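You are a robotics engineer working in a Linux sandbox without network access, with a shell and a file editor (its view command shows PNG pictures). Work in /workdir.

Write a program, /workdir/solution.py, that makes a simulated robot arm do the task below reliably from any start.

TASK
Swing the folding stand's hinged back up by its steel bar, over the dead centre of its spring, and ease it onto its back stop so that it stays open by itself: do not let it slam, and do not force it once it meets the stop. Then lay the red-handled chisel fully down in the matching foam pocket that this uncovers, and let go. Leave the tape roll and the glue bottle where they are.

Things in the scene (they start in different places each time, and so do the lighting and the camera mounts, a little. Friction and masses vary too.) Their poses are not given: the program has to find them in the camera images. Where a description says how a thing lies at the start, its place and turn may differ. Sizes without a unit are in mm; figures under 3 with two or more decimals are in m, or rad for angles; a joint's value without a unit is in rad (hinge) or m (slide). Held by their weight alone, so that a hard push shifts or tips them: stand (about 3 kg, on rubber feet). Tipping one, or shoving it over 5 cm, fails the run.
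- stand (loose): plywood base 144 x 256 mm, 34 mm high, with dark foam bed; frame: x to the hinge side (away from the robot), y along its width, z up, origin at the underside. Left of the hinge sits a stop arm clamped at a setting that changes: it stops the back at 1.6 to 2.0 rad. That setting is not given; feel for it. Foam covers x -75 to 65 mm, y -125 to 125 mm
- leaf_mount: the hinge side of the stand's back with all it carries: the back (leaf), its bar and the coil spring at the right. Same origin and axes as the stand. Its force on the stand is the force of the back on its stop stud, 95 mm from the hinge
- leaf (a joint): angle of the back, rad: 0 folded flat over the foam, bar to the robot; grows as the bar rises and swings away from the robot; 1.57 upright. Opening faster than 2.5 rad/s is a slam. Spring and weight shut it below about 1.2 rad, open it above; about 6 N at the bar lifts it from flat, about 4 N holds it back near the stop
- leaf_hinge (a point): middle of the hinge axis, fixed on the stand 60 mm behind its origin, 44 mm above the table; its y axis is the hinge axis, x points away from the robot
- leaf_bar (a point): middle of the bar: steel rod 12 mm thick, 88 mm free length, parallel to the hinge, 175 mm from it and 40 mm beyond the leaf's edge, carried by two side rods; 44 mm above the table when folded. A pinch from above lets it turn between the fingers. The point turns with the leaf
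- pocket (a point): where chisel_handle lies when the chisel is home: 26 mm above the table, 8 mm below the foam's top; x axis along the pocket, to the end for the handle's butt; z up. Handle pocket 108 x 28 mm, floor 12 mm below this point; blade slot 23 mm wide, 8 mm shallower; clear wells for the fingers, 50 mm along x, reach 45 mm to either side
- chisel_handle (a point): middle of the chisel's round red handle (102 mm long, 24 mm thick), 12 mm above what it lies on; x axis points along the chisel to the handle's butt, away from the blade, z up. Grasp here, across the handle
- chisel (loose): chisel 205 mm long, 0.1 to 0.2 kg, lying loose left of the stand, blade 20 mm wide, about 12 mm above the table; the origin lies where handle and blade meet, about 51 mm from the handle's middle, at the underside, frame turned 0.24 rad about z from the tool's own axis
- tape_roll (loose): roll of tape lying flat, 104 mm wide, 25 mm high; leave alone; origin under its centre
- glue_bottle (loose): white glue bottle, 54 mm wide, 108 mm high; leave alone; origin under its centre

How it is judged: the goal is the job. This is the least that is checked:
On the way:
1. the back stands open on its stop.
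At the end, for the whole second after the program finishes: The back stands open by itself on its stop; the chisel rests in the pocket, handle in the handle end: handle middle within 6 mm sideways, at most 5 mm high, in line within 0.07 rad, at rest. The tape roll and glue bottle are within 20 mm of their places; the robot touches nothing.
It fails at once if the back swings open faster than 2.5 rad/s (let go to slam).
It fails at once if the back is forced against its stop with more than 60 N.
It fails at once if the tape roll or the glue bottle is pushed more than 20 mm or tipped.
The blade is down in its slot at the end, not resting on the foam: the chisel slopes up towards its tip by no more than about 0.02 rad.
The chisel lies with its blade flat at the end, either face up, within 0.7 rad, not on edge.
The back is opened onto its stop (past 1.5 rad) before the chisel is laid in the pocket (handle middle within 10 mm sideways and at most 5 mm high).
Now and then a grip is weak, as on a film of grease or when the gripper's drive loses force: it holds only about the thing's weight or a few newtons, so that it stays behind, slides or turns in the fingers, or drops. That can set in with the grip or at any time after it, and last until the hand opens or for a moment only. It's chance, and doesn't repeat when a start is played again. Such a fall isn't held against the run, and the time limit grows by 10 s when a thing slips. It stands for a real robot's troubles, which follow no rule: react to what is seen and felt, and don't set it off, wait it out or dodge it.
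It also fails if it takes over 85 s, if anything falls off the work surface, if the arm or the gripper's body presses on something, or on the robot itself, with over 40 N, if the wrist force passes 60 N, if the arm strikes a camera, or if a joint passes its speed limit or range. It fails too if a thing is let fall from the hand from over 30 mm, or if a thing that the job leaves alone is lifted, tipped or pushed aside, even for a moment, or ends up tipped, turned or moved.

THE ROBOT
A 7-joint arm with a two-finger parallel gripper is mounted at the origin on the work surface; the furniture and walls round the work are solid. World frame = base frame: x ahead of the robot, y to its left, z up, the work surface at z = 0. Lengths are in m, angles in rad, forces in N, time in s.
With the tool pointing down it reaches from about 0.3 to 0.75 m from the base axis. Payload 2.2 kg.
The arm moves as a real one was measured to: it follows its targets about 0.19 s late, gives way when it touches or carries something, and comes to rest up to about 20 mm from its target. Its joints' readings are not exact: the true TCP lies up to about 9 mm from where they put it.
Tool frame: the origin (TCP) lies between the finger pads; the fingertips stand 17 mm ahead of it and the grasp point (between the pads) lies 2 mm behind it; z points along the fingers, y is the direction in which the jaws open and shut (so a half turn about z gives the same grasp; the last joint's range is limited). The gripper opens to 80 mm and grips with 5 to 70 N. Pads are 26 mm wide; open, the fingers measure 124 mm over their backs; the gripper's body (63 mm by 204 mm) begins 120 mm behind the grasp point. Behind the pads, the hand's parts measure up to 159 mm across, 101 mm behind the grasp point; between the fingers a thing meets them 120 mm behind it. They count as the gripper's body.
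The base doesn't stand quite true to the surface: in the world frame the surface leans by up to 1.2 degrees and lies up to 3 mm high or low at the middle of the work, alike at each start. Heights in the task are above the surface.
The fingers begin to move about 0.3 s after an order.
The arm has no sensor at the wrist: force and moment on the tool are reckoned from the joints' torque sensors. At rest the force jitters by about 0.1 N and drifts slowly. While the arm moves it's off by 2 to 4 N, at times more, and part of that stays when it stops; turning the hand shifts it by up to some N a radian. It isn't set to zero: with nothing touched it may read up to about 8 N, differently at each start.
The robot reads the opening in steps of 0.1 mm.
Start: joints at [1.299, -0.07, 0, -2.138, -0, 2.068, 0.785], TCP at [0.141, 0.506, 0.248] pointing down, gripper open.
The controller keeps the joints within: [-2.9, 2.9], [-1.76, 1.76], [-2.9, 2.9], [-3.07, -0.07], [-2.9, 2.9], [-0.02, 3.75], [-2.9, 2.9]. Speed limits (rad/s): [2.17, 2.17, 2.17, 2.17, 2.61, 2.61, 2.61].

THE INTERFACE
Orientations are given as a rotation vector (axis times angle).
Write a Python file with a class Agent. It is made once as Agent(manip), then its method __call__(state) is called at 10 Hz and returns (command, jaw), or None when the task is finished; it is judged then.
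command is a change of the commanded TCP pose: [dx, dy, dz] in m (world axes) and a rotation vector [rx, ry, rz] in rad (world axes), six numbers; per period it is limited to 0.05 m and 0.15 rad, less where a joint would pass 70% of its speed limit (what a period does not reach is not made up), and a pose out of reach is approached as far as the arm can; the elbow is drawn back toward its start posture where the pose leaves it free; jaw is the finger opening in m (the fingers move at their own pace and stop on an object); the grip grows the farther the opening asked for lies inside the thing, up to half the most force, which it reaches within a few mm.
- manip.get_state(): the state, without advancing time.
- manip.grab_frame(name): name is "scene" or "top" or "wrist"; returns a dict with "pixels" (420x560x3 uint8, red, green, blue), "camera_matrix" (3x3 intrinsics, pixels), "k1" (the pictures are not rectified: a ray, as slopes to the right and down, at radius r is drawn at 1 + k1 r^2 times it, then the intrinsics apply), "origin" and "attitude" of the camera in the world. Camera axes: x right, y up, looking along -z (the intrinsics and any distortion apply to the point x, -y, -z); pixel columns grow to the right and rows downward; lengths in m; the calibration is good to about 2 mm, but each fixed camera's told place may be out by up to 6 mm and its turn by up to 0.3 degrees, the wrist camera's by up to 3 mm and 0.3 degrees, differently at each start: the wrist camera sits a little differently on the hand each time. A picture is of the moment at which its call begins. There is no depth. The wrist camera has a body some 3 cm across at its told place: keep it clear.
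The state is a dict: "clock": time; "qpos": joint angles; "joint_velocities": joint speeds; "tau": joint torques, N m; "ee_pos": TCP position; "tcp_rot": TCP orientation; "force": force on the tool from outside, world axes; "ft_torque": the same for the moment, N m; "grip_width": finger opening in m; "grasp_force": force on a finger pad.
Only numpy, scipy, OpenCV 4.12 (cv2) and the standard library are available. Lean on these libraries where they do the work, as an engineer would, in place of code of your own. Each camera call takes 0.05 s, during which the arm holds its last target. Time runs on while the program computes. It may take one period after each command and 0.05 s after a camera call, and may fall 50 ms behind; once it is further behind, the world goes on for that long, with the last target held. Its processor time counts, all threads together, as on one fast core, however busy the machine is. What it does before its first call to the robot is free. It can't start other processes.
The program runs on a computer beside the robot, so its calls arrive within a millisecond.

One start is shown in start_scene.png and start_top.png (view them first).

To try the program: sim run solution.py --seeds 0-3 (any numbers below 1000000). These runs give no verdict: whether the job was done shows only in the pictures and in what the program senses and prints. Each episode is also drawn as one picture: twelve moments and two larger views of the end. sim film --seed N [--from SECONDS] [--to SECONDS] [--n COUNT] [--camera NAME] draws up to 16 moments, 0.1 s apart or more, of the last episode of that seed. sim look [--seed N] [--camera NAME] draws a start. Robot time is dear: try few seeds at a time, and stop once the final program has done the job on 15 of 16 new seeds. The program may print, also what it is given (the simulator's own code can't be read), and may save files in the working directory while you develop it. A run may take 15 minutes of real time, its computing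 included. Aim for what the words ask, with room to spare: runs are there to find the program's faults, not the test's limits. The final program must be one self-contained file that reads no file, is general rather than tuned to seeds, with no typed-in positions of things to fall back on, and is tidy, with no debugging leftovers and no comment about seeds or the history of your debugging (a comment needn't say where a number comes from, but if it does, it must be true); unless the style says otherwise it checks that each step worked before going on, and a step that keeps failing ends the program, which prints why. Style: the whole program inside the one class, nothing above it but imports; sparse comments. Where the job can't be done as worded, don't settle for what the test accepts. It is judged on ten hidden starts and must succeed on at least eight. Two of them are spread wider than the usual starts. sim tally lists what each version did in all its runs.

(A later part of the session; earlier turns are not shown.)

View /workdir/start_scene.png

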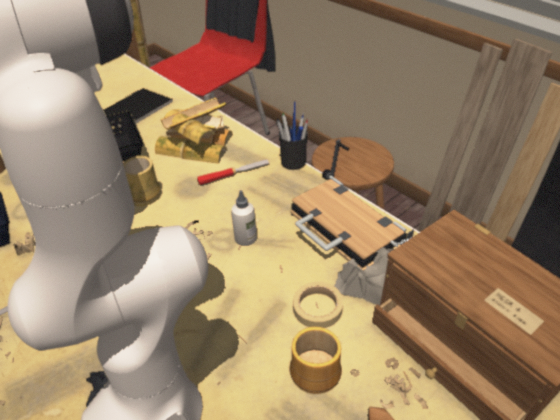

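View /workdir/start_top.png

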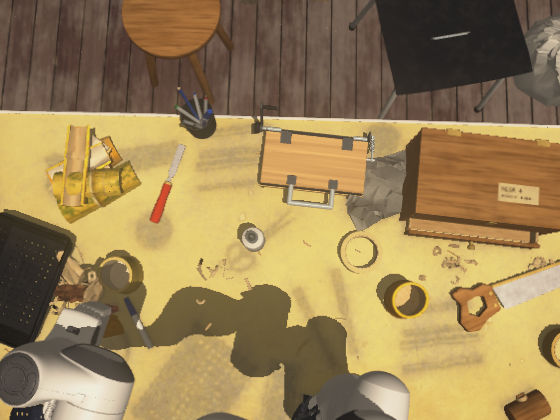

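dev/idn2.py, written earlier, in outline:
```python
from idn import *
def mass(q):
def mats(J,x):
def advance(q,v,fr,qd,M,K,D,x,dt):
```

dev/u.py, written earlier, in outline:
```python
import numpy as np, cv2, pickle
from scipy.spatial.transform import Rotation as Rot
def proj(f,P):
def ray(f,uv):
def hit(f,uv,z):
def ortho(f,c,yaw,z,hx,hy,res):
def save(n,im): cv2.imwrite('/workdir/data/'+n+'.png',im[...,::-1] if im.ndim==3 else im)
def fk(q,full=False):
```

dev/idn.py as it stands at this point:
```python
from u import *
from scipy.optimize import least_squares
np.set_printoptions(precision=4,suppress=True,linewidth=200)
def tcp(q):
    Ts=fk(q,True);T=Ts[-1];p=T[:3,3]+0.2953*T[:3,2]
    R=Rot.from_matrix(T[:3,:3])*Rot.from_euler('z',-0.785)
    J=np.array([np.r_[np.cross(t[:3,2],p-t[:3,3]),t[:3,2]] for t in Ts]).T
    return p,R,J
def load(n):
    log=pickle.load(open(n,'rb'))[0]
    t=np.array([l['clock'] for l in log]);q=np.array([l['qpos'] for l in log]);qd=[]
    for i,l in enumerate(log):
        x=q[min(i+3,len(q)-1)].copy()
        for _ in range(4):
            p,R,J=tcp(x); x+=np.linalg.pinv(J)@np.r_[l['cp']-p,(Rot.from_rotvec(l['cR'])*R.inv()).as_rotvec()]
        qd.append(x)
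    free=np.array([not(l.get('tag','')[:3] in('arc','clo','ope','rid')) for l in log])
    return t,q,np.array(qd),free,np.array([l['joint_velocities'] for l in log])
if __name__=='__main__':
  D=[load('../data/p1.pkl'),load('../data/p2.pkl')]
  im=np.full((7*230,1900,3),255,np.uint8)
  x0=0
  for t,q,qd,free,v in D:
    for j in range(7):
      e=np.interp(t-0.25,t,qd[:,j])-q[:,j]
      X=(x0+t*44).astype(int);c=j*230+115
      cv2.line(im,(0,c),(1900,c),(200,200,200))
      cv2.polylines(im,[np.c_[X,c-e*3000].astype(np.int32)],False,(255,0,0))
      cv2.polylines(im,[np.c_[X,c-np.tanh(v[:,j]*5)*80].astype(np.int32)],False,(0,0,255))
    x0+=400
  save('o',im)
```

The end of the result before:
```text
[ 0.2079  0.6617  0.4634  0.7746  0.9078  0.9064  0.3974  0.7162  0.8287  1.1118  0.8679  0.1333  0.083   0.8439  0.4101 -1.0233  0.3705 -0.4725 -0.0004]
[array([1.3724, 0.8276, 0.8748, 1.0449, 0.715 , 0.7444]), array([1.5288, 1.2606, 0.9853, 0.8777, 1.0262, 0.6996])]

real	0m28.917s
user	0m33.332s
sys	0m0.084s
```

```bash
cd /workdir/dev; cat > tune.py <<'E'
from idn2 import *
from scipy.optimize import minimize
X=np.load('../data/x.npy')
def down(psi,t=0): return Rot.from_euler('y',-t)*Rot.from_euler('z',psi)*Rot.from_euler('x',np.pi)
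def ik(q,p,R):
    for _ in range(3):
        a,b,J=tcp(q); q=q+np.linalg.pinv(J)@np.r_[p-a,(R*b.inv()).as_rotvec()]
    return q
def seg(a,b,n,lin=False):
    w=(b[1]*a[1].inv()).as_rotvec()
    return [(a[0]+(b[0]-a[0])*s,Rot.from_rotvec(w*s)*a[1]) for s in [(i/n if lin else (1-np.cos(np.pi*i/n))/2) for i in range(1,n+1)]]
def scen(k):
    rng=np.random.default_rng(k)
    A=(np.array([.42,.25,.17]),down(1.57+rng.uniform(-1,1)));B=(np.array([.56,.1,.1])+rng.uniform(-.04,.04,3)*[1,1,0],down(1.5,.3*(k%2)))
    C=(B[0]+[*rng.uniform(-.004,.004,2),-.035],Rot.from_rotvec(rng.uniform(-.02,.02,3))*B[1]); D=(C[0]+[*rng.uniform(-.002,.002,2),0],Rot.from_rotvec(rng.uniform(-.007,.007,3))*C[1]);E=(D[0]-[0,0,.03],D[1])
    tr=seg(A,B,18)+[B]*6+seg(B,C,8)+[C]*8+seg(C,D,2)+[D]*4+seg(D,E,20,True)
    w=np.zeros((len(tr),6)); w[22:24]=.3;w[37:40]=.7;w[44:]=.5;w[52:]=1;w[44:,2]*=.3; w[:,3:5]*=.3
    return A,tr,w
def run(k,c,show=False):
    A,tr,W=scen(k); kp,ki,fc,e0,lag,lim=c
    q=np.array([.5,0,0,-2.2,0,2.2,0.]);
    for _ in range(3): q=ik(q,*A)
    x=X.copy(); x[:7]*=np.random.default_rng(k).uniform(.75,1.25,7)
    v=np.zeros(7);fr=np.zeros(7);qd=[q]*4;h=[A]*5;b=np.zeros(6);E=[];L=np.array([1,1,1,4,4,4])*lim*1e-3
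    for r in tr:
        p,R,J=tcp(q); err=lambda z:np.r_[z[0]-p,(z[1]*R.inv()).as_rotvec()]
        wts=np.maximum(0,1-abs(np.arange(5)[::-1]-lag)/1.5);wts/=wts.sum()
        e=sum(a*err(z) for a,z in zip(wts,h)); E.append(-e*[1,1,1,.15,.15,.15]*1e3)
        e=np.clip(e,-L,L); b+=ki*e
        u=b+kp*e
        if fc:
            K=mats(J,X)[0]; u=u+fc*J@np.linalg.solve(K,X[:7]*np.tanh(np.linalg.pinv(J)@err(r)/(e0*1e-3)))
        h=h[1:]+[r]
        qd.append(ik(qd[-1],r[0]+u[:3],Rot.from_rotvec(u[3:])*r[1]))
        K,D=mats(J,x);M=mass(q)
        for s in range(4):
            tt=1+s*.25-x[11]*10; i=int(np.floor(tt)); a=tt-i
            q,v,fr=advance(q,v,fr,qd[-2+i]*(1-a)+qd[min(-1,-1+i)]*a,M,K,D,x,.025)
    E=np.array(E)
    if show: print(np.round(E[14::2],1))
    return ((E*W)**2).sum()/(W**2).sum()
def cost(c): return np.sqrt(np.mean([run(k,c) for k in range(6)]))
if __name__=='__main__':
  from multiprocessing import Pool
  cs_=[(kp,ki,fc,e0,lag,lim) for kp in(.3,.8,1.3) for ki in(.1,.2,.35) for fc,e0 in((0,1),(.6,4),(.9,4),(.9,10)) for lag in(1.5,2.2) for lim in(2,6)]
  with Pool(4) as p: r=p.map(cost,cs_)
  for i in np.argsort(r)[:12]: print(cs_[i],r[i])
  for i in [i for i in np.argsort(r) if cs_[i][2]==0][:6]: print(cs_[i],r[i])
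  print(cost((.3,.25,0,1,1.5,8)))
E
export OMP_NUM_THREADS=1 OPENBLAS_NUM_THREADS=1; time python3 tune.py
```

```text
(0.8, 0.2, 0.9, 4, 2.2, 6) 0.32970631116122195
(0.8, 0.2, 0.9, 4, 2.2, 2) 0.33004137101313297
(1.3, 0.2, 0.9, 4, 2.2, 2) 0.33801588609670313
(1.3, 0.2, 0.9, 4, 2.2, 6) 0.33967997192165716
(0.8, 0.35, 0.9, 4, 2.2, 2) 0.3594954484015228
(0.8, 0.35, 0.9, 4, 2.2, 6) 0.36071028654603104
(1.3, 0.1, 0.9, 4, 1.5, 2) 0.3663080796620075
(1.3, 0.1, 0.9, 4, 2.2, 2) 0.37401262647407674
(1.3, 0.1, 0.9, 4, 2.2, 6) 0.3748355633007148
(1.3, 0.1, 0.9, 4, 1.5, 6) 0.37818067378134995
(0.8, 0.1, 0.9, 4, 2.2, 2) 0.38322483680438363
(0.8, 0.1, 0.9, 4, 2.2, 6) 0.38330747561300665
(0.8, 0.1, 0, 1, 2.2, 6) 0.5817772767412458
(1.3, 0.2, 0, 1, 2.2, 2) 0.629254372570373
(1.3, 0.1, 0, 1, 2.2, 6) 0.6305343206531331
(0.8, 0.1, 0, 1, 2.2, 2) 0.6312407268352532
(1.3, 0.1, 0, 1, 2.2, 2) 0.6394600952660745
(1.3, 0.2, 0, 1, 2.2, 6) 0.6587804767878106
1.229500995457208

real	0m34.505s
user	2m12.764s
sys	0m0.087s
```

```bash
cd /workdir; cat > solution.py <<'E'
import cv2
import numpy as np
from scipy.spatial.transform import Rotation


class Agent:
    """Opens the folding stand and lays the chisel in its pocket. Poses are 4x4 matrices."""

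    HINGE = np.array([0.060, 0.0, 0.044])
    BAR_RADIUS = 0.175
    FOAM_TOP, POCKET_DEPTH, HOME_HEIGHT = 0.034, 0.020, 0.026
    HANDLE_RADIUS, TIP_DISTANCE, FINGERTIP = 0.012, 0.154, 0.017
    BAR_JAW, HANDLE_JAW, FULL_JAW = 0.032, 0.040, 0.080
    TRAVEL_HEIGHT, CARRY_HEIGHT = 0.25, 0.17
    TRIES = 4
    STEEL, FOAM, RED, BLADE = range(4)

    # Arm: link offsets a, d and twist; joint stiffness, tool stiffness and joint friction.
    LINKS = [(0, 0.333, 0), (0, 0, -1), (0, 0.316, 1), (0.0825, 0, 1),
             (-0.0825, 0.384, -1), (0, 0, 1), (0.088, 0, 1)]
    JOINT_STIFFNESS = np.diag([40.0, 30, 50, 25, 35, 25, 10])
    TOOL_STIFFNESS = np.diag([290.0] * 3 + [12.5] * 3)
    FRICTION = np.array([0.18, 0.55, 0.38, 0.65, 0.75, 0.75, 0.33])

    class Failure(Exception):
        pass

    def __init__(self, manip):
        cv2.setNumThreads(1)
        self.manip = manip
        self.jaw = self.FULL_JAW
        self.camera_shift = 0.0
        self.top_shift = np.zeros(3)
        self.closed_edges = self.closed_stand_model()
        self.chisel_edges = self.chisel_model()
        self.job = self.run()

    def __call__(self, state):
        self.state = state
        self.tool = self.pose(state["ee_pos"], state["tcp_rot"])
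        try:
            return next(self.job), self.jaw
        except StopIteration:
            print("Done: the back is open and the chisel lies in its pocket.")
        except self.Failure as why:
            print(f"Stopped: {why}.")
        return None

    # ---- The job

    def run(self):
        self.start = self.goal = self.commanded = self.tool
        self.past_goals = [self.tool] * 4
        self.bias = np.zeros(6)
        top = self.picture("top")
        self.stand = self.spot_stand(top)
        self.bottle = self.spot_bottle(top)
        self.chisel = self.spot_chisel(top, self.HANDLE_RADIUS)
        yield from self.retry("opening the back", self.open_back)
        yield from self.retry("finding the pocket", self.find_pocket)
        yield from self.retry("stowing the chisel", self.stow_chisel)

    def retry(self, what, step):
        for attempt in range(self.TRIES):
            try:
                return (yield from step(attempt))
            except self.Failure as why:
                print(f"{self.state['clock']:.1f} s, {what}: {why}")
        yield from self.rise(self.TRAVEL_HEIGHT)
        raise self.Failure(f"{what} failed {self.TRIES} times")

    def open_back(self, attempt):
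        self.jaw = self.BAR_JAW
        above_bar = self.stand @ self.pose(self.bar_point(0) + [0.02, 0, 0.13], (0, 0, np.pi / 2)) @ self.grasp()
        yield from self.move(above_bar, settle=3)
        spotted = self.stand
        self.stand = self.locate(self.closed_edges, self.stand, 0.012, 0.012, 0.02, 0.04, "the folded stand")
        if attempt == 0:
            self.top_shift = self.stand[:3, 3] - spotted[:3, 3]

        grip = self.plan_bar_grip()
        yield from self.move(self.stand @ grip @ self.pose((0, 0, -0.045)), settle=5)
        self.stand = self.locate(self.closed_edges, self.stand, 0.003, 0.003, 0.004, 0.008, "the folded stand")
        try:
            blocked = yield from self.lower(self.stand @ grip, 0.04, 9.0)
            if blocked:
                raise self.Failure("the fingers met something beside the bar")
            yield from self.hold(3)
            if not (yield from self.close(0.005, 0.016)):
                raise self.Failure("the fingers did not close on the bar")
            self.stand = self.locate(self.closed_edges, self.stand, 0.003, 0.003, 0.003, 0.008, "the held bar")
            # The pinched bar lies midway between the fingers, which calibrates the wrist camera sideways.
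            offset = self.into(self.tool, self.onto(self.stand, self.bar_point(0)))[1]
            self.camera_shift -= offset
            self.stand = self.pose(-offset * self.tool[:3, 1]) @ self.stand
            yield from self.swing()
        except self.Failure:
            self.jaw = self.BAR_JAW
            yield from self.hold(6, stiff=False)
            yield from self.move(self.tool @ self.pose((0, 0, -0.05)))
            raise
        yield from self.ease_onto_stop()

    def plan_bar_grip(self):
        """Tool pose on the folded bar, in the stand's frame, clear of the bottle."""
        bar = self.pose(self.bar_point(0), (0, 0, np.pi / 2))
        options = [(abs(shift) * 0.2 + abs(lean) * 0.02, bar @ self.grasp(shift, lean, -0.002))
                   for shift in (0, -0.01, 0.01, -0.02, 0.02) for lean in (0, 0.1, 0.2, 0.3)]
        bottle = self.into(self.stand, self.bottle_points())
        return min(options, key=lambda o: o[0] - min(self.clearance(o[1], self.BAR_JAW, bottle), 0.015))[1]

    def swing(self):
        """Carries the pinched bar past the dead centre, short of the earliest stop."""
        held = np.linalg.inv(self.stand) @ self.tool
        offset = held[:3, 3] - self.bar_point(0)
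        upright = self.pose(rotvec=(0, 0, np.pi / 2)) @ self.grasp()
        unlean = self.gap(upright, held)[3:]
        rest = self.state["force"]
        path = []
        for share in self.ramp(38):
            goal = self.pose(rotvec=unlean * share) @ held
            goal[:3, 3] = self.bar_point(1.45 * share) + offset
            path.append(self.stand @ goal)
        for done, goal in enumerate(path):
            yield self.servo(goal, stiff=False)
            if self.state["grip_width"] < 0.005:
                raise self.Failure("the bar slipped out of the fingers")
            arm = self.into(self.stand, self.tool[:3, 3]) - offset - self.HINGE
            slid = np.hypot(arm[0], arm[2]) - self.BAR_RADIUS > 0.008
            jammed = np.linalg.norm(self.state["force"] - rest) > 25
            if jammed or (slid and np.arctan2(arm[2], -arm[0]) < 1.05):
                for back in path[done::-1]:
                    yield self.servo(back, stiff=False)
                yield from self.hold(4, stiff=False)
                raise self.Failure("the back jammed" if jammed else "the bar slid towards the fingertips")
        yield from self.hold(4, stiff=False)

    def ease_onto_stop(self):
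        """The spring presses the bar on the far finger, which gives way until its pad feels no load."""
        _, side, _ = self.into(self.stand, self.goal[:3, 3])
        ahead = self.bar_point(1.45)[0]
        turn = self.pose(rotvec=(0, 0, np.pi / 2)) @ self.grasp()
        self.jaw = 0.016
        yield from self.hold(5, stiff=False)
        unloaded, angle = 0, 1.45
        while unloaded < 6:
            bar_x = self.into(self.stand, self.tool[:3, 3])[0] + self.state["grip_width"] / 2 - 0.006
            if self.state["grasp_force"] > 0.15 or angle < 1.54:
                unloaded, angle = 0, np.arccos((self.HINGE[0] - bar_x) / self.BAR_RADIUS)
            else:
                unloaded += 1
            if self.jaw < self.FULL_JAW:
                self.jaw = min(self.jaw + 0.005, self.FULL_JAW)
            else:
                ahead += 0.002
            if ahead > self.bar_point(2.1)[0] - 0.025:
                raise self.Failure("the back met no stop")
            yield self.servo(self.stand @ self.pose((ahead, side, self.bar_point(angle)[2] - 0.007)) @ turn)
        self.leaf_angle = angle
        print(f"{self.state['clock']:.1f} s, the back rests on its stop at {angle:.2f} rad")
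        self.jaw = self.FULL_JAW
        yield from self.move(self.pose((0, 0, 0.042)) @ self.goal, settle=1)

    def find_pocket(self, attempt):
        over_foam = self.pose((-0.035, -0.02 * attempt, 0.26), (0, 0, np.pi / 2)) @ self.grasp()
        yield from self.move(self.stand @ over_foam, settle=3)
        view = self.picture("wrist")
        self.stand = self.locate(self.foam_model(), self.stand, 0.006, 0.006, 0.01, 0.015, "the foam", [view])
        pocket = self.spot_pocket(view)
        pocket = self.locate(self.pocket_model(), pocket, 0.003, 1e-4, 1e-4, 0.002, "the pocket", [view])
        self.pocket = np.linalg.inv(self.stand) @ pocket
        self.open_edges = np.vstack([self.foam_model(), self.moved(self.pocket_model(), self.pocket)])

    def stow_chisel(self, attempt):
        yield from self.find_chisel(attempt)
        yield from self.pick_chisel()
        try:
            yield from self.carry_to_pocket()
            yield from self.lay_in_pocket()
        except self.Failure:
            yield from self.set_down()
            raise
        yield from self.inspect()

    def find_chisel(self, attempt):
        yield from self.rise(self.CARRY_HEIGHT)
        if attempt == 0 and self.chisel is not None:
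            self.chisel = self.pose(self.top_shift) @ self.chisel
            self.free_spot = self.chisel

    def pick_chisel(self):
        self.jaw = self.HANDLE_JAW
        grip = self.plan_chisel_grip()
        level = self.level(self.chisel)
        yield from self.travel(level @ self.pose((0, 0, 0.14)) @ grip, settle=3)
        first = self.picture("wrist")
        guess = self.spot_chisel(first, self.chisel[2, 3], self.chisel)
        if guess is None:
            raise self.Failure("the chisel is not under the hand")
        self.chisel = self.locate(self.chisel_edges, guess, 0.004, 0.005, 0.02, 0.04, "the chisel", [first])
        grip = self.plan_chisel_grip()
        yield from self.move(self.level(self.chisel) @ grip @ self.pose((0, 0, -0.04)), settle=5)
        self.chisel = self.locate(self.chisel_edges, self.chisel, 0.003, 0.003, 0.02, 0.02, "the chisel")
        touched = yield from self.lower(self.level(self.chisel) @ grip @ self.pose((0, 0, 0.009)), 0.025, 4.0)
        goal = self.goal.copy()
        goal[2, 3] = self.tool[2, 3] + 0.002 * touched
        yield from self.move(goal, settle=2)
        if not (yield from self.close(0.014, 0.028)):
            self.jaw = self.HANDLE_JAW
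            yield from self.hold(6, stiff=False)
            raise self.Failure("the fingers did not close on the handle")
        self.in_hand = np.linalg.inv(self.tool) @ self.chisel
        self.in_hand[1, 3] = 0

    def plan_chisel_grip(self):
        """Tool pose in the levelled chisel's frame: within the wrist's range and clear of everything."""
        level, home = self.level(self.chisel), self.stand @ self.pocket
        things = np.vstack([self.bottle_points(), self.onto(self.stand, self.back_points())])
        options = []
        for flip in (0, np.pi):
            turn = self.pose(rotvec=(0, 0, flip))
            strain = max(abs(self.wrist_angle(at @ turn)) for at in (level, home))
            for shift in (-0.004, -0.009, 0.002, 0.008):
                for lean in (0, -0.12, 0.12, -0.24, 0.24):
                    grip = self.pose((shift, 0, 0)) @ turn @ self.grasp(0, lean, 0.007)
                    room = min(self.clearance(level @ grip, self.HANDLE_JAW, things), 0.012)
                    cost = max(strain - 2.6, 0) * 0.1 + abs(self.wrist_angle(home @ turn)) * 0.003
                    options.append((cost + abs(shift + 0.004) * 0.1 + abs(lean) * 0.02 - room, grip))
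        return min(options, key=lambda o: o[0])[1]

    def carry_to_pocket(self):
        yield from self.rise(self.CARRY_HEIGHT, watch=True)
        self.check_grip()
        self.lean = self.plan_lean()
        survey = self.tool_at_home(0.075)
        staging = self.pose(self.stand[:3, :3] @ [-0.09, 0.03, 0]) @ survey
        staging[2, 3] = self.CARRY_HEIGHT
        yield from self.move(staging, watch=True)
        yield from self.move(survey, settle=3, watch=True)
        self.check_grip()
        self.stand = self.locate(self.open_edges, self.stand, 0.006, 0.006, 0.01, 0.015, "the open stand")

    def plan_lean(self):
        """The least lean of the hand towards the robot that clears the open back."""
        things = self.onto(self.stand, self.back_points())
        for self.lean in np.arange(0, 0.5, 0.025):
            if min(self.clearance(self.tool_at_home(h), self.HANDLE_JAW, things) for h in (0, 0.04, 0.075)) > 0.012:
                break
        return self.lean

    def tool_at_home(self, height):
        """Tool pose that holds the chisel's axis the given height over its place."""
        home = self.stand @ self.pose((0, 0, height)) @ self.pocket
        held = np.linalg.inv(self.in_hand)
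        roll = np.arctan2(held[1, 2], -held[2, 2])
        return home @ self.pose(rotvec=(self.lean * np.sign(self.pocket[1, 0]) * -1 - roll, 0, 0)) @ held

    def lay_in_pocket(self):
        for _ in range(3):
            yield from self.move(self.tool_at_home(0.028), settle=5, watch=True)
            self.check_grip()
            self.stand = self.locate(self.open_edges, self.stand, 0.002, 0.002, 0.004, 0.006, "the open stand")
            yield from self.move(self.tool_at_home(0.028), settle=2)
            yield from self.lower(self.tool_at_home(-0.006), 0.014, 5.0)
            yield from self.hold(2, stiff=False)
            self.check_grip()
            self.stand = self.locate(self.open_edges, self.stand, 0.002, 0.002, 0.004, 0.006, "the open stand")
            if not self.fault(self.tool @ self.in_hand, 0.007):
                break
        yield from self.release()

    def release(self):
        self.jaw = 0.030
        yield from self.hold(6, stiff=False)
        yield from self.move(self.tool @ self.pose((0, 0, -0.05)))

    def set_down(self):
        yield from self.hold(1)

    def inspect(self):
        self.jaw = self.FULL_JAW
        views = []
        for side, lean in ((-0.07, 0.35), (-0.02, 0.0)):
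            look = self.pose((side, 0.0, 0.16 if lean else 0.25)) @ self.pose(rotvec=(0, -lean, 0))
            yield from self.move(self.stand @ look @ self.pose(rotvec=(0, 0, np.pi / 2)) @ self.grasp(), settle=3)
            view = self.picture("wrist")
            stand = self.locate(self.open_edges, self.stand, 0.006, 0.006, 0.01, 0.015, "the open stand", [view])
            view["pose"] = self.stand @ np.linalg.inv(stand) @ view["pose"]
            views.append(view)
        self.chisel = self.locate(self.chisel_edges, self.stand @ self.pocket, 0.004, 0.006, 0.05, 0.03,
                                  "the laid chisel", views, roll=0.3)
        fault = self.fault(self.chisel, 0.004)
        if fault:
            print(fault)

    def fault(self, chisel, play):
        """What is wrong with how the chisel lies in the pocket, if anything."""
        lie = np.linalg.inv(self.stand @ self.pocket) @ chisel
        tip = self.onto(lie, [-self.TIP_DISTANCE, 0, 0])
        if np.hypot(*lie[:2, 3]) > 0.005 or lie[2, 3] > play:
            return "the handle is not down in its pocket"
        if abs(tip[1]) > 0.005 or tip[2] - lie[2, 3] > play:
            return "the blade is not down in its slot"
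        return "the blade stands on edge" if abs(lie[2, 2]) < np.cos(0.6) else None

    def check_grip(self):
        if self.state["grip_width"] < 0.014:
            raise self.Failure("the chisel dropped")
        held = self.locate(self.chisel_edges, self.tool @ self.in_hand, 0.002, 0.002, 0.02, 0.02, "the held chisel")
        self.in_hand = np.linalg.inv(self.tool) @ held

    # ---- Motion

    def servo(self, goal, stiff=True):
        """One period's command. Stiff: corrects the tracking error; otherwise the arm stays compliant."""
        push = self.bias.copy()
        if stiff:
            error = sum(w * self.gap(old, self.tool) for w, old in zip((0.3, 0.55, 0.15), self.past_goals))
            limit = np.repeat([0.003, 0.012], 3)
            error = np.clip(error, -limit, limit)
            self.bias = np.clip(self.bias + 0.2 * error, -8 * limit, 8 * limit)
            jac = self.jacobian()
            wanted = np.tanh(np.linalg.pinv(jac) @ self.gap(goal, self.tool) / 0.004)
            stiffness = self.JOINT_STIFFNESS + jac.T @ self.TOOL_STIFFNESS @ jac
            push = self.bias + 0.8 * error + jac @ np.linalg.solve(stiffness, self.FRICTION * wanted)
        target = self.pose(rotvec=push[3:]) @ goal
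        target[:3, 3] = goal[:3, 3] + push[:3]
        command = self.gap(target, self.commanded)
        command /= max(1, np.linalg.norm(command[:3]) / 0.049, np.linalg.norm(command[3:]) / 0.149)
        place = self.commanded[:3, 3] + command[:3]
        self.commanded = self.pose(rotvec=command[3:]) @ self.commanded
        self.commanded[:3, 3] = place
        self.goal = goal
        self.past_goals = self.past_goals[1:] + [goal]
        return command

    def jacobian(self):
        link, columns = np.eye(4), []
        for (a, d, twist), q in zip(self.LINKS, self.state["qpos"]):
            link = link @ self.pose((a, 0, 0), (twist * np.pi / 2, 0, 0)) @ self.pose((0, 0, d), (0, 0, q))
            columns.append(np.r_[np.cross(link[:3, 2], self.tool[:3, 3] - link[:3, 3]), link[:3, 2]])
        return np.array(columns).T

    def hold(self, periods, stiff=True):
        for _ in range(periods):
            yield self.servo(self.goal, stiff)

    def move(self, goal, settle=0, watch=False):
        """Straight move that turns the hand the way round which its last joint allows."""
        ends = []
        for end in (self.goal, goal):
            heading = np.arctan2(end[1, 3], end[0, 3]) + np.pi / 4 - self.wrist_angle(end)
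            lean = self.gap(end, self.pose(rotvec=(0, 0, heading)) @ self.grasp())[3:]
            ends.append(np.r_[end[:3, 3], lean, heading])
        change = ends[1] - ends[0]
        distance = np.linalg.norm(change[:3])
        seconds = max(0.2, 2.2 * distance ** 0.5, distance / 0.25, np.linalg.norm(change[3:6]) / 0.4, abs(change[6]) / 0.85)
        for share in np.r_[self.ramp(int(np.ceil(seconds * 10))), np.ones(settle)]:
            at = ends[0] + share * change
            yield self.servo(self.pose(at[:3], at[3:6]) @ self.pose(rotvec=(0, 0, at[6])) @ self.grasp())
            if watch and self.state["grip_width"] < 0.014:
                raise self.Failure("the chisel dropped")

    def rise(self, height, watch=False):
        if self.goal[2, 3] < height - 0.005:
            yield from self.move(self.pose((0, 0, height - self.goal[2, 3])) @ self.goal, watch=watch)

    def travel(self, goal, settle):
        """Crosses above the open back, then comes down."""
        yield from self.rise(self.TRAVEL_HEIGHT)
        yield from self.move(self.pose((0, 0, self.TRAVEL_HEIGHT - goal[2, 3])) @ goal)
        yield from self.move(goal, settle)

    def lower(self, goal, speed, force):
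        """Steady approach that stops on contact; says whether there was one."""
        travel = self.gap(goal, self.goal)
        periods = int(np.ceil(abs(travel[2]) / speed * 10))
        felt = [self.state["force"][2]]
        for i in range(1, periods + 4):
            # Sideways errors are taken out in the first part of the way.
            left = max(1 - i / periods, 0)
            yield self.servo(self.pose(left * travel[2] / goal[2, 2] * -goal[:3, 2] * [0, 0, 1]) @ goal)
            felt.append(self.state["force"][2])
            if i > 5 and np.mean(felt[-2:]) - np.median(felt) > force:
                self.goal = self.pose((0, 0, self.tool[2, 3] - self.goal[2, 3])) @ self.goal
                self.past_goals = [self.goal] * 4
                return True
        return False

    def close(self, least, most):
        self.jaw = 0.0
        for _ in range(10):
            yield self.servo(self.goal, stiff=False)
            if self.state["grasp_force"] > 20:
                break
        yield from self.hold(1, stiff=False)
        return least < self.state["grip_width"] < most

    # ---- Geometry

    @staticmethod
    def pose(place=(0, 0, 0), rotvec=(0, 0, 0)):
        matrix = np.eye(4)
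        matrix[:3, :3] = cv2.Rodrigues(np.array(rotvec, float))[0]
        matrix[:3, 3] = place
        return matrix

    @staticmethod
    def gap(a, b):
        return np.r_[a[:3, 3] - b[:3, 3], Rotation.from_matrix(a[:3, :3] @ b[:3, :3].T).as_rotvec()]

    @staticmethod
    def onto(pose, points):
        return np.asarray(points) @ pose[:3, :3].T + pose[:3, 3]

    @staticmethod
    def into(pose, points):
        return (points - pose[:3, 3]) @ pose[:3, :3]

    @staticmethod
    def ramp(periods):
        return (1 - np.cos(np.pi * np.arange(1, periods + 1) / periods)) / 2

    @staticmethod
    def wrist_angle(tool):
        """Roughly the last joint's angle with the tool pointing down."""
        angle = np.arctan2(tool[1, 3], tool[0, 3]) + np.pi / 4 - np.arctan2(tool[1, 0], tool[0, 0])
        return (angle + np.pi) % (2 * np.pi) - np.pi

    def grasp(self, shift=0.0, lean=0.0, height=0.0):
        """Tool pose from above on a rod that lies along x."""
        return self.pose((shift, 0, 0), (lean, 0, 0)) @ self.pose((0, 0, height), (np.pi, 0, 0))

    def level(self, pose):
        return self.pose(pose[:3, 3], (0, 0, np.arctan2(pose[1, 0], pose[0, 0])))

    def bar_point(self, angle):
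        return self.HINGE + self.BAR_RADIUS * np.array([-np.cos(angle), 0, np.sin(angle)])

    def bottle_points(self):
        if self.bottle is None:
            return np.full((1, 3), 10.0)
        rings = [(0.027, z) for z in (0.02, 0.04, 0.06, 0.08)] + [(0.015, 0.095), (0.006, 0.108)]
        points = [(r * np.cos(a), r * np.sin(a), z) for r, z in rings for a in np.arange(0, 6.28, 0.3)]
        return np.array(points) + self.bottle + self.top_shift

    def back_points(self):
        """The open back's face, bar and stop arm, in the stand's frame."""
        leaf = [(-r, y, -0.006) for r in np.linspace(0, 0.135, 12) for y in np.linspace(-0.125, 0.14, 18)]
        bar = [(-r, y, -0.006) for r in (0.15, 0.165, 0.181) for y in np.linspace(-0.056, 0.056, 8)]
        knob = [(x, 0.15, z) for x in (-0.015, 0.015) for z in (-0.015, 0.015)]
        return self.onto(self.pose(self.HINGE, (0, self.leaf_angle, 0)), leaf + bar + knob)

    def clearance(self, tool, opening, points):
        """Least distance from the points to the fingers, the gripper's body and the camera."""
        boxes = [(0, z, 0.014, opening / 2 + 0.004 + 0.3 * (0.025 - z), 0.01) for z in np.arange(0.007, -0.12, -0.02)]
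        boxes = np.array(boxes + [(0, -0.18, 0.032, 0.102, 0.058), (0.06, -0.175, 0.03, 0.025, 0.025)])
        centres = np.c_[boxes[:, 0], np.zeros(len(boxes)), boxes[:, 1]]
        outside = abs(self.into(tool, points)[:, None] - centres) - boxes[:, 2:]
        return (np.linalg.norm(np.maximum(outside, 0), axis=2) + np.minimum(outside.max(axis=2), 0)).min()

    # ---- Edge models: rows of point, direction, radius, wall depth and colour cue.
    # Seen from the camera, the cue rises towards the right of an edge's direction.

    @staticmethod
    def edges(corners, cue, radius=0.0, wall=0.0, margin=2.0):
        """Samples a chain of corners; all sizes given in mm."""
        corners, rows = np.array(corners, float), []
        radii = np.broadcast_to(radius, len(corners))
        for a, b, ra, rb in zip(corners, corners[1:], radii, radii[1:]):
            length = np.linalg.norm(b - a)
            for s in np.linspace(margin, length - margin, max(int(length / 3), 1)) / length:
                rows.append([*(a + s * (b - a)) / 1000, *(b - a) / length, (ra + s * (rb - ra)) / 1000, wall / 1000, cue])
        return np.array(rows)

    def moved(self, edges, pose):
        return np.c_[self.onto(pose, edges[:, :3]), edges[:, 3:6] @ pose[:3, :3].T, edges[:, 6:]]

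    def closed_stand_model(self):
        parts = []
        for side in (-1, 1):
            for x0, x1, y, half in ((30, 60, 75 * side, 13), (-72, -50, 50 * side, 11)):
                plate = [(x1, y + half, 50.5), (x0, y + half, 50.5), (x0, y - half, 50.5), (x1, y - half, 50.5)]
                outline = plate if x0 > 0 else plate[2:] + plate[:2]
                parts.append(self.edges(outline, self.STEEL))
            parts.append(self.edges([(-107, 50 * side, 44), (-80, 50 * side, 44)], self.STEEL, 6))
            parts.append(self.edges([(-80, 50 * side, 44), (-107, 50 * side, 44)], self.STEEL, 6))
            parts.append(self.edges([(-115, -43 * side, 44), (-115, 43 * side, 44)], self.STEEL, 6))
        return np.vstack(parts)

    def foam_model(self):
        rim = [(45, 125, 34), (-75, 125, 34), (-75, -125, 34), (45, -125, 34)]
        parts = [self.edges(rim, self.FOAM, wall=20)]
        for x in (-53, 48):
            for y in (-113, 113):
                pin = [(x + 4.7 * np.cos(a), y - 4.7 * np.sin(a), 34.5) for a in np.linspace(0, 2 * np.pi, 11)]
                parts.append(self.edges(pin, self.FOAM, margin=1.45))
        return np.vstack(parts)

    def pocket_model(self):
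        half = [(-54, 14), (-25, 14), (-25, 45), (25, 45), (25, 14), (54, 14)]
        rim = half + [(x, -y) for x, y in half[::-1]]
        return self.edges([(x, y, 8) for x, y in rim], self.FOAM, wall=20, margin=3)

    def chisel_model(self):
        along = [(x, 0, 0) for x in (-46, -35, -20, 0, 12, 25, 44)]
        radii = [10.4, 10.1, 9.8, 10.6, 11.2, 11.7, 11.9]
        return np.vstack([
            self.edges(along, self.RED, radii), self.edges(along[::-1], self.RED, radii[::-1]),
            self.edges([(46, -7, 0), (46, 7, 0)], self.RED, 5, margin=1),
            self.edges([(-44, 6, 0), (-44, -6, 0)], self.RED, 7, margin=1),
            self.edges([(-152, -8, 0), (-78, -8, 0)], self.BLADE, 1.2),
            self.edges([(-78, 8, 0), (-152, 8, 0)], self.BLADE, 1.2),
            self.edges([(-153, 7, 0), (-153, -7, 0)], self.BLADE, 1, margin=1)])

    # ---- Vision

    def picture(self, name):
        state = self.manip.get_state()
        view = self.manip.grab_frame(name)
        view["pose"] = self.pose(view["origin"], view["attitude"])
        view["hidden"] = np.zeros(view["pixels"].shape[:2], np.uint8)
        if name == "wrist":
            tool = self.pose(state["ee_pos"], state["tcp_rot"])
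            view["pose"][:3, 3] += self.camera_shift * tool[:3, 1]
            inner = state["grip_width"] / 2 + 0.001
            for side in (-1, 1):
                finger = [(x * half, side * (inner + y), z) for x in (-1, 1)
                          for half, thick, z in ((0.011, 0.005, 0.019), (0.016, 0.042, -0.11)) for y in (0, thick)]
                outline = self.project(view, self.onto(tool, finger), distort=False)
                cv2.fillConvexPoly(view["hidden"], cv2.convexHull(outline.astype(np.int32)), 1)
        return view

    def project(self, view, points, distort=True):
        local = self.into(view["pose"], points)
        slopes = local[..., :2] / local[..., 2:] * [-1, 1]
        if distort:
            slopes = slopes * (1 + view["k1"] * np.minimum((slopes ** 2).sum(-1, keepdims=True), 3))
        return slopes * np.diag(view["camera_matrix"])[:2] + view["camera_matrix"][:2, 2]

    @staticmethod
    def sample(image, pixels):
        return cv2.remap(image, pixels.astype(np.float32), None, cv2.INTER_LINEAR, borderMode=cv2.BORDER_REPLICATE)

    def plan_view(self, view, plane, half_x, half_y, step):
        """The picture laid on a plane, and the plane's point for each of its pixels."""
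        x, y = np.meshgrid(np.arange(-half_x, half_x, step), np.arange(-half_y, half_y, step))
        points = self.onto(plane, np.dstack([x, y, 0 * x]))
        return self.sample(view["pixels"], self.project(view, points)).astype(np.float32), points

    @staticmethod
    def cues(colours):
        r, g, b = np.moveaxis(colours + 4, -1, 0)
        warm = (r - b) / (r + b)
        return np.array([2 * warm, 0.3 * np.log(r) + warm, (g - r) / (g + r), 2 * warm - 0.5 * np.log(b)])

    def outline(self, view, edges, pose):
        """Where the edges show in a view, and their normals there."""
        world = self.moved(edges, pose)
        points, along = world[:, :3], world[:, 3:6]
        sight = points - view["pose"][:3, 3]
        out = np.cross(sight, along)
        out /= np.linalg.norm(out, axis=1, keepdims=True)
        wall_seen = out @ pose[:3, 2] < 0
        points = points + out * world[:, 6:7] - np.outer(world[:, 7] * wall_seen, pose[:3, 2])
        pixels = self.project(view, points)
        tangent = self.project(view, points + 0.001 * along) - pixels
        return pixels, tangent[:, ::-1] * [-1, 1] / np.linalg.norm(tangent, axis=1, keepdims=True)

    def find_edges(self, view, edges, pose, reach):
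        """Searches across each edge; gives which were found, where, and the share of the visible ones."""
        pixels, normals = self.outline(view, edges, pose)
        steps = np.arange(-reach - 2, reach + 2.1, 0.5)
        colours = self.sample(view["pixels"], pixels[:, None] + steps[:, None] * normals[:, None]).astype(float)
        rows = np.arange(len(edges))
        cue = self.cues(colours)[edges[:, 8].astype(int), rows]
        rise = cue[:, 6:-2] - cue[:, 2:-6]
        best = np.argmax(rise * (1 - 0.4 * (steps[4:-4] / reach) ** 2), axis=1)
        window = colours[rows[:, None], best[:, None] + np.arange(1, 8)]
        contrast = window[:, -1] - window[:, 0]
        blend = np.einsum("nkc,nc->nk", window - window[:, :1], contrast) / ((contrast ** 2).sum(1)[:, None] + 1e-6)
        offsets = steps[best + 4] + np.clip(3.5 * (0.5 - blend.mean(1)), -1, 1)
        found = pixels + offsets[:, None] * normals
        height, width = view["hidden"].shape
        visible = (pixels > 3).all(1) & (pixels < [width - 4, height - 12]).all(1)
        visible &= self.sample(view["hidden"], pixels[None])[0] == 0
        return visible & (rise[rows, best] > 0.12), found, normals, visible

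    def fit(self, edges, guess, spread, views):
        """Robust least-squares pose about a guess; also the share of visible edge points that agree with it."""
        def posed(x):
            return guess @ self.pose(x[:3] * spread[:3], x[3:] * spread[3:])

        x = np.zeros(6)
        distance = np.linalg.norm(views[0]["pose"][:3, 3] - guess[:3, 3])
        first = np.clip(2.5 * spread[0] * views[0]["camera_matrix"][0, 0] / distance, 5, 22)
        for reach in np.round(np.geomspace(first, 2, 5)):
            matches = [self.find_edges(view, edges, posed(x), reach) for view in views]

            def misses(x):
                return np.concatenate([((self.outline(view, edges[ok], posed(x))[0] - found[ok]) * normals[ok]).sum(1)
                                       for view, (ok, found, normals, _) in zip(views, matches)])

            miss = misses(x)
            slopes = np.array([(misses(x + 0.01 * unit) - miss) / 0.01 for unit in np.eye(6)]).T
            step = np.zeros(6)
            for scale in np.geomspace(reach, max(reach / 8, 0.5), 6):
                weighted = slopes.T / (1 + ((miss + slopes @ step) / scale) ** 2) / 2
                step = -np.linalg.solve(weighted @ slopes + np.eye(6), weighted @ miss + x)
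            x += step
        agreeing = (abs(misses(x)) < 1.2).sum()
        return posed(x), agreeing / max(sum(match[3].sum() for match in matches), 40)

    def locate(self, edges, guess, across, height, tilt, turn, what, views=None, roll=None):
        spread = np.array([across, across, height, roll or tilt, tilt, turn])
        pose, share = self.fit(edges, guess, spread, views or [self.picture("wrist")])
        if share < 0.4:
            raise self.Failure(f"{what} is not seen where it should be")
        return pose

    def work_area(self, view, height, step):
        return self.plan_view(view, self.pose((0.5, 0.15, height)), 0.35, 0.6, step)

    def spot_stand(self, view):
        """Matches the pattern of steel plates and bar on wood, at every turn."""
        step, size = 0.003, 101
        colours, points = self.work_area(view, 0.049, step)
        warm = self.cues(colours)[self.STEEL]
        pattern = np.zeros((300, 300), np.float32)
        steel = [(30, 60, 62, 88), (-72, -50, 39, 61), (-121, -75, 44, 56), (-121, -109, 0, 56)]
        for value, boxes in ((1, [(-75, 56, 0, 125), (-132, -78, 0, 68)]), (-1, steel)):
            for x0, x1, y0, y1 in boxes:
                pattern[150 + y0:150 + y1, 150 + x0:150 + x1] = value
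        pattern[:150] = pattern[150:][::-1]
        pattern[pattern > 0] = (pattern < 0).sum() / (pattern > 0).sum()
        pattern = cv2.resize(pattern, (size, size), interpolation=cv2.INTER_AREA)
        best = (-np.inf, None)
        for turn in np.arange(-0.8, 0.81, 0.04):
            spin = cv2.getRotationMatrix2D((size // 2, size // 2), -np.degrees(turn), 1)
            scores = cv2.filter2D(np.clip(warm, 0, 0.6), -1, cv2.warpAffine(pattern, spin, (size, size)))
            _, score, _, (column, row) = cv2.minMaxLoc(scores)
            if score > best[0]:
                best = (score, self.pose(points[row, column] * [1, 1, 0], (0, 0, turn)))
        return self.locate(self.closed_edges, best[1], 0.003, 0.001, 0.002, 0.03, "the stand", [view])

    def spot_bottle(self, view):
        """A bright grey disc on the coloured bench."""
        colours, points = self.work_area(view, 0.07, 0.003)
        grey = 1 - np.clip(self.cues(colours)[self.STEEL] / 0.4, 0, 1)
        blue = np.clip(colours[..., 2] / np.median(colours[..., 1]), 0, 1)
        radius = np.hypot(*np.mgrid[-14:15, -14:15]) * 0.003
        disc, ring = (radius > 0.012) & (radius < 0.025), (radius > 0.031) & (radius < 0.042)
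        scores = cv2.filter2D(grey * blue, -1, disc / disc.sum() - ring / ring.sum())
        _, score, _, (column, row) = cv2.minMaxLoc(scores)
        return points[row, column] * [1, 1, 0] if score > 0.3 else None

    def spot_chisel(self, view, height, near=None):
        """The red blob of the handle's size; the blade is at its greyer end."""
        if near is None:
            step = 0.002
            colours, points = self.work_area(view, height, step)
        else:
            step = 0.001
            colours, points = self.plan_view(view, self.pose((*near[:2, 3], height)), 0.1, 0.1, step)
        count, labels, stats, _ = cv2.connectedComponentsWithStats((self.cues(colours)[self.RED] < -0.36).astype(np.uint8))
        for label in 1 + np.argsort(-stats[1:, cv2.CC_STAT_AREA])[:4]:
            blob = points[labels == label]
            axis = np.linalg.svd(blob - blob.mean(0), full_matrices=False)[2][0]
            pose = self.pose(blob.mean(0), (0, 0, np.arctan2(axis[1], axis[0])))
            local = self.into(pose, blob)
            length, width, _ = np.ptp(local, axis=0)
            if not (0.08 < length < 0.135 and 0.012 < width < 0.036):
                continue
            pose = pose @ self.pose((local[:, 0].max() - length / 2, 0, 0))
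            options = [pose, pose @ self.pose(rotvec=(0, 0, np.pi))]
            if near is not None:
                return max(options, key=lambda option: option[:3, 0] @ near[:3, 0])
            return max(options, key=lambda option: self.blade_contrast(view, option))
        return None

    def blade_contrast(self, view, chisel):
        strip = self.plan_view(view, chisel @ self.pose((-0.11, 0, 0)), 0.035, 0.0201, 0.002)[0]
        cue = self.cues(strip)[self.BLADE]
        return np.median(np.minimum(cue[:3].mean(0), cue[-3:].mean(0)) - cue[8:13].mean(0))

    def spot_pocket(self, view):
        """Matches the light cross of the pocket's floor; the blade slot runs towards the roomier side."""
        floor = self.stand @ self.pose((-0.005, 0, self.FOAM_TOP - self.POCKET_DEPTH / 2))
        colours, points = self.plan_view(view, floor, 0.07, 0.125, 0.001)
        cross = np.zeros((117, 99), np.float32)
        cross[4:-4, 35:-35] = cross[33:-33, 4:-4] = 1
        scores = cv2.matchTemplate(self.cues(colours)[self.FOAM], cross, cv2.TM_CCOEFF_NORMED)
        _, score, _, (column, row) = cv2.minMaxLoc(scores)
        if score < 0.5:
            raise self.Failure("no pocket shows in the foam")
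        x, y, _ = self.into(self.stand, points[row + 58, column + 49])
        return self.stand @ self.pose((x, y, self.HOME_HEIGHT), (0, 0, np.copysign(np.pi / 2, y)))
E
cat > dev/off.py <<'E'
import sys; sys.path.insert(0,'/workdir')
from u import *
from solution import Agent
import time
np.set_printoptions(precision=2,suppress=True,linewidth=200)
class M:
    def get_state(s): return s.f['st']
    def grab_frame(s,n): return dict(s.f)
m=M(); A=Agent(m)
def V(f): m.f=f; return A.picture(f['name'])
def show(T): return np.r_[T[:3,3]*1e3,Rot.from_matrix(T[:3,:3]).as_euler('xyz')*1e3]
def draw(v,e,T,k=2,gam=0.7):
    im=cv2.resize((255*(v['pixels']/255.)**gam).astype(np.uint8),None,fx=k,fy=k,interpolation=cv2.INTER_CUBIC)
    c,_=cv2.findContours(cv2.resize(v['hidden'],None,fx=k,fy=k),cv2.RETR_LIST,1); cv2.drawContours(im,c,-1,(255,0,255),1)
    ok,fo,n,vis=A.find_edges(v,e,T,2); p,_=A.outline(v,e,T)
    for a,b,o,w in zip(p,fo,ok,vis):
        if w: cv2.circle(im,tuple(np.round((a+.5)*k-.5).astype(int)),1,(0,255,0) if o and np.linalg.norm(a-b)<1.2 else (0,0,255),-1)
    return im
E
cd dev; cat > t1.py <<'E'
from off import *
_,f1=pickle.load(open('../data/p1.pkl','rb'));_,f2=pickle.load(open('../data/p2.pkl','rb'))
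F={(f['tag'],f['name']):f for f in f1+f2}
top=V(F['start','top']); t=time.time(); S=A.spot_stand(top); print(show(S),A.spot_bottle(top),show(A.spot_chisel(top,.012)),time.time()-t)
ims=[]
for k in ['look1','look2','look3','pre','grip']:
    v=V(F[k,'wrist']); t=time.time(); T,s=A.fit(A.closed_edges,S,np.array([.012,.012,.012,.02,.02,.04]),[v]); print(k,show(T),s,time.time()-t)
    if k in('look1','grip'): ims.append(draw(v,A.closed_edges,T))
A.stand=T
for k in ['pk1','pk2','pk3']:
    v=V(F[k,'wrist']); T,s=A.fit(A.foam_model(),A.stand,np.array([.006]*3+[.01,.01,.015]),[v]); A.stand=T
    P=A.spot_pocket(v); P2,s2=A.fit(A.pocket_model(),P,np.array([.003,.003,1e-4,1e-4,1e-4,.002]),[v])
    print(k,show(T),s,show(np.linalg.inv(T)@P),show(np.linalg.inv(T)@P2),s2)
    if k!='pk2': ims.append(draw(v,np.vstack([A.foam_model(),A.moved(A.pocket_model(),np.linalg.inv(T)@P2)]),T))
v=V(F['ch','wrist']); C=A.spot_chisel(v,.012,A.spot_chisel(top,.012)); T,s=A.fit(A.chisel_edges,C,np.array([.004,.004,.005,.02,.02,.04]),[v]); print(show(C),show(T),s)
save('o',np.vstack([np.hstack(ims[:2]),np.hstack(ims[2:])])); save('o2',draw(v,A.chisel_edges,T,3))
E
python3 t1.py
```

View /workdir/data/o.png

```text
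[ 577.51   53.77   -0.1     0.01    0.06 -197.71] [0.39 0.27 0.  ] [ 507.42  360.34   12.      0.      0.   1305.87] 0.18862462043762207
look1 [ 580.48   47.62    1.14   -8.52   11.89 -179.24] 0.8950617283950617 0.008821964263916016
look2 [ 579.92   50.29    1.46  -23.51   16.54 -179.16] 0.86 0.008559703826904297
look3 [ 579.31   50.75    1.73  -27.48   26.22 -179.24] 0.8851351351351351 0.008087158203125
pre [ 579.53   50.34    1.14  -24.28   15.99 -176.72] 0.8552631578947368 0.007961750030517578
grip [ 579.24   50.84    1.15  -26.5    21.18 -179.42] 0.7757009345794392 0.007677555084228516
pk1 [ 581.32   45.77    1.48  -27.9    21.2  -177.88] 0.8860103626943006 [ -20.    52.    26.     0.     0.  1570.8] [ -19.17   52.56   26.     -0.     -0.   1570.63] 1.0
pk2 [ 579.95   52.54    2.32  -25.92   17.49 -178.54] 0.7980295566502463 [ -23.    52.    26.     0.     0.  1570.8] [ -20.17   52.38   26.01   -0.     -0.   1570.74] 0.7350427350427351
pk3 [ 578.48   53.06    2.63  -25.95   14.64 -177.2 ] 0.7829457364341085 [ -23.    50.    26.     0.     0.  1570.8] [ -19.84   53.04   26.01   -0.     -0.   1570.78] 0.5641025641025641
[ 510.2   353.77   12.      0.      0.   1323.4 ] [ 510.59  354.97   14.49   -0.13   -0.24 1321.47] 1.0
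```

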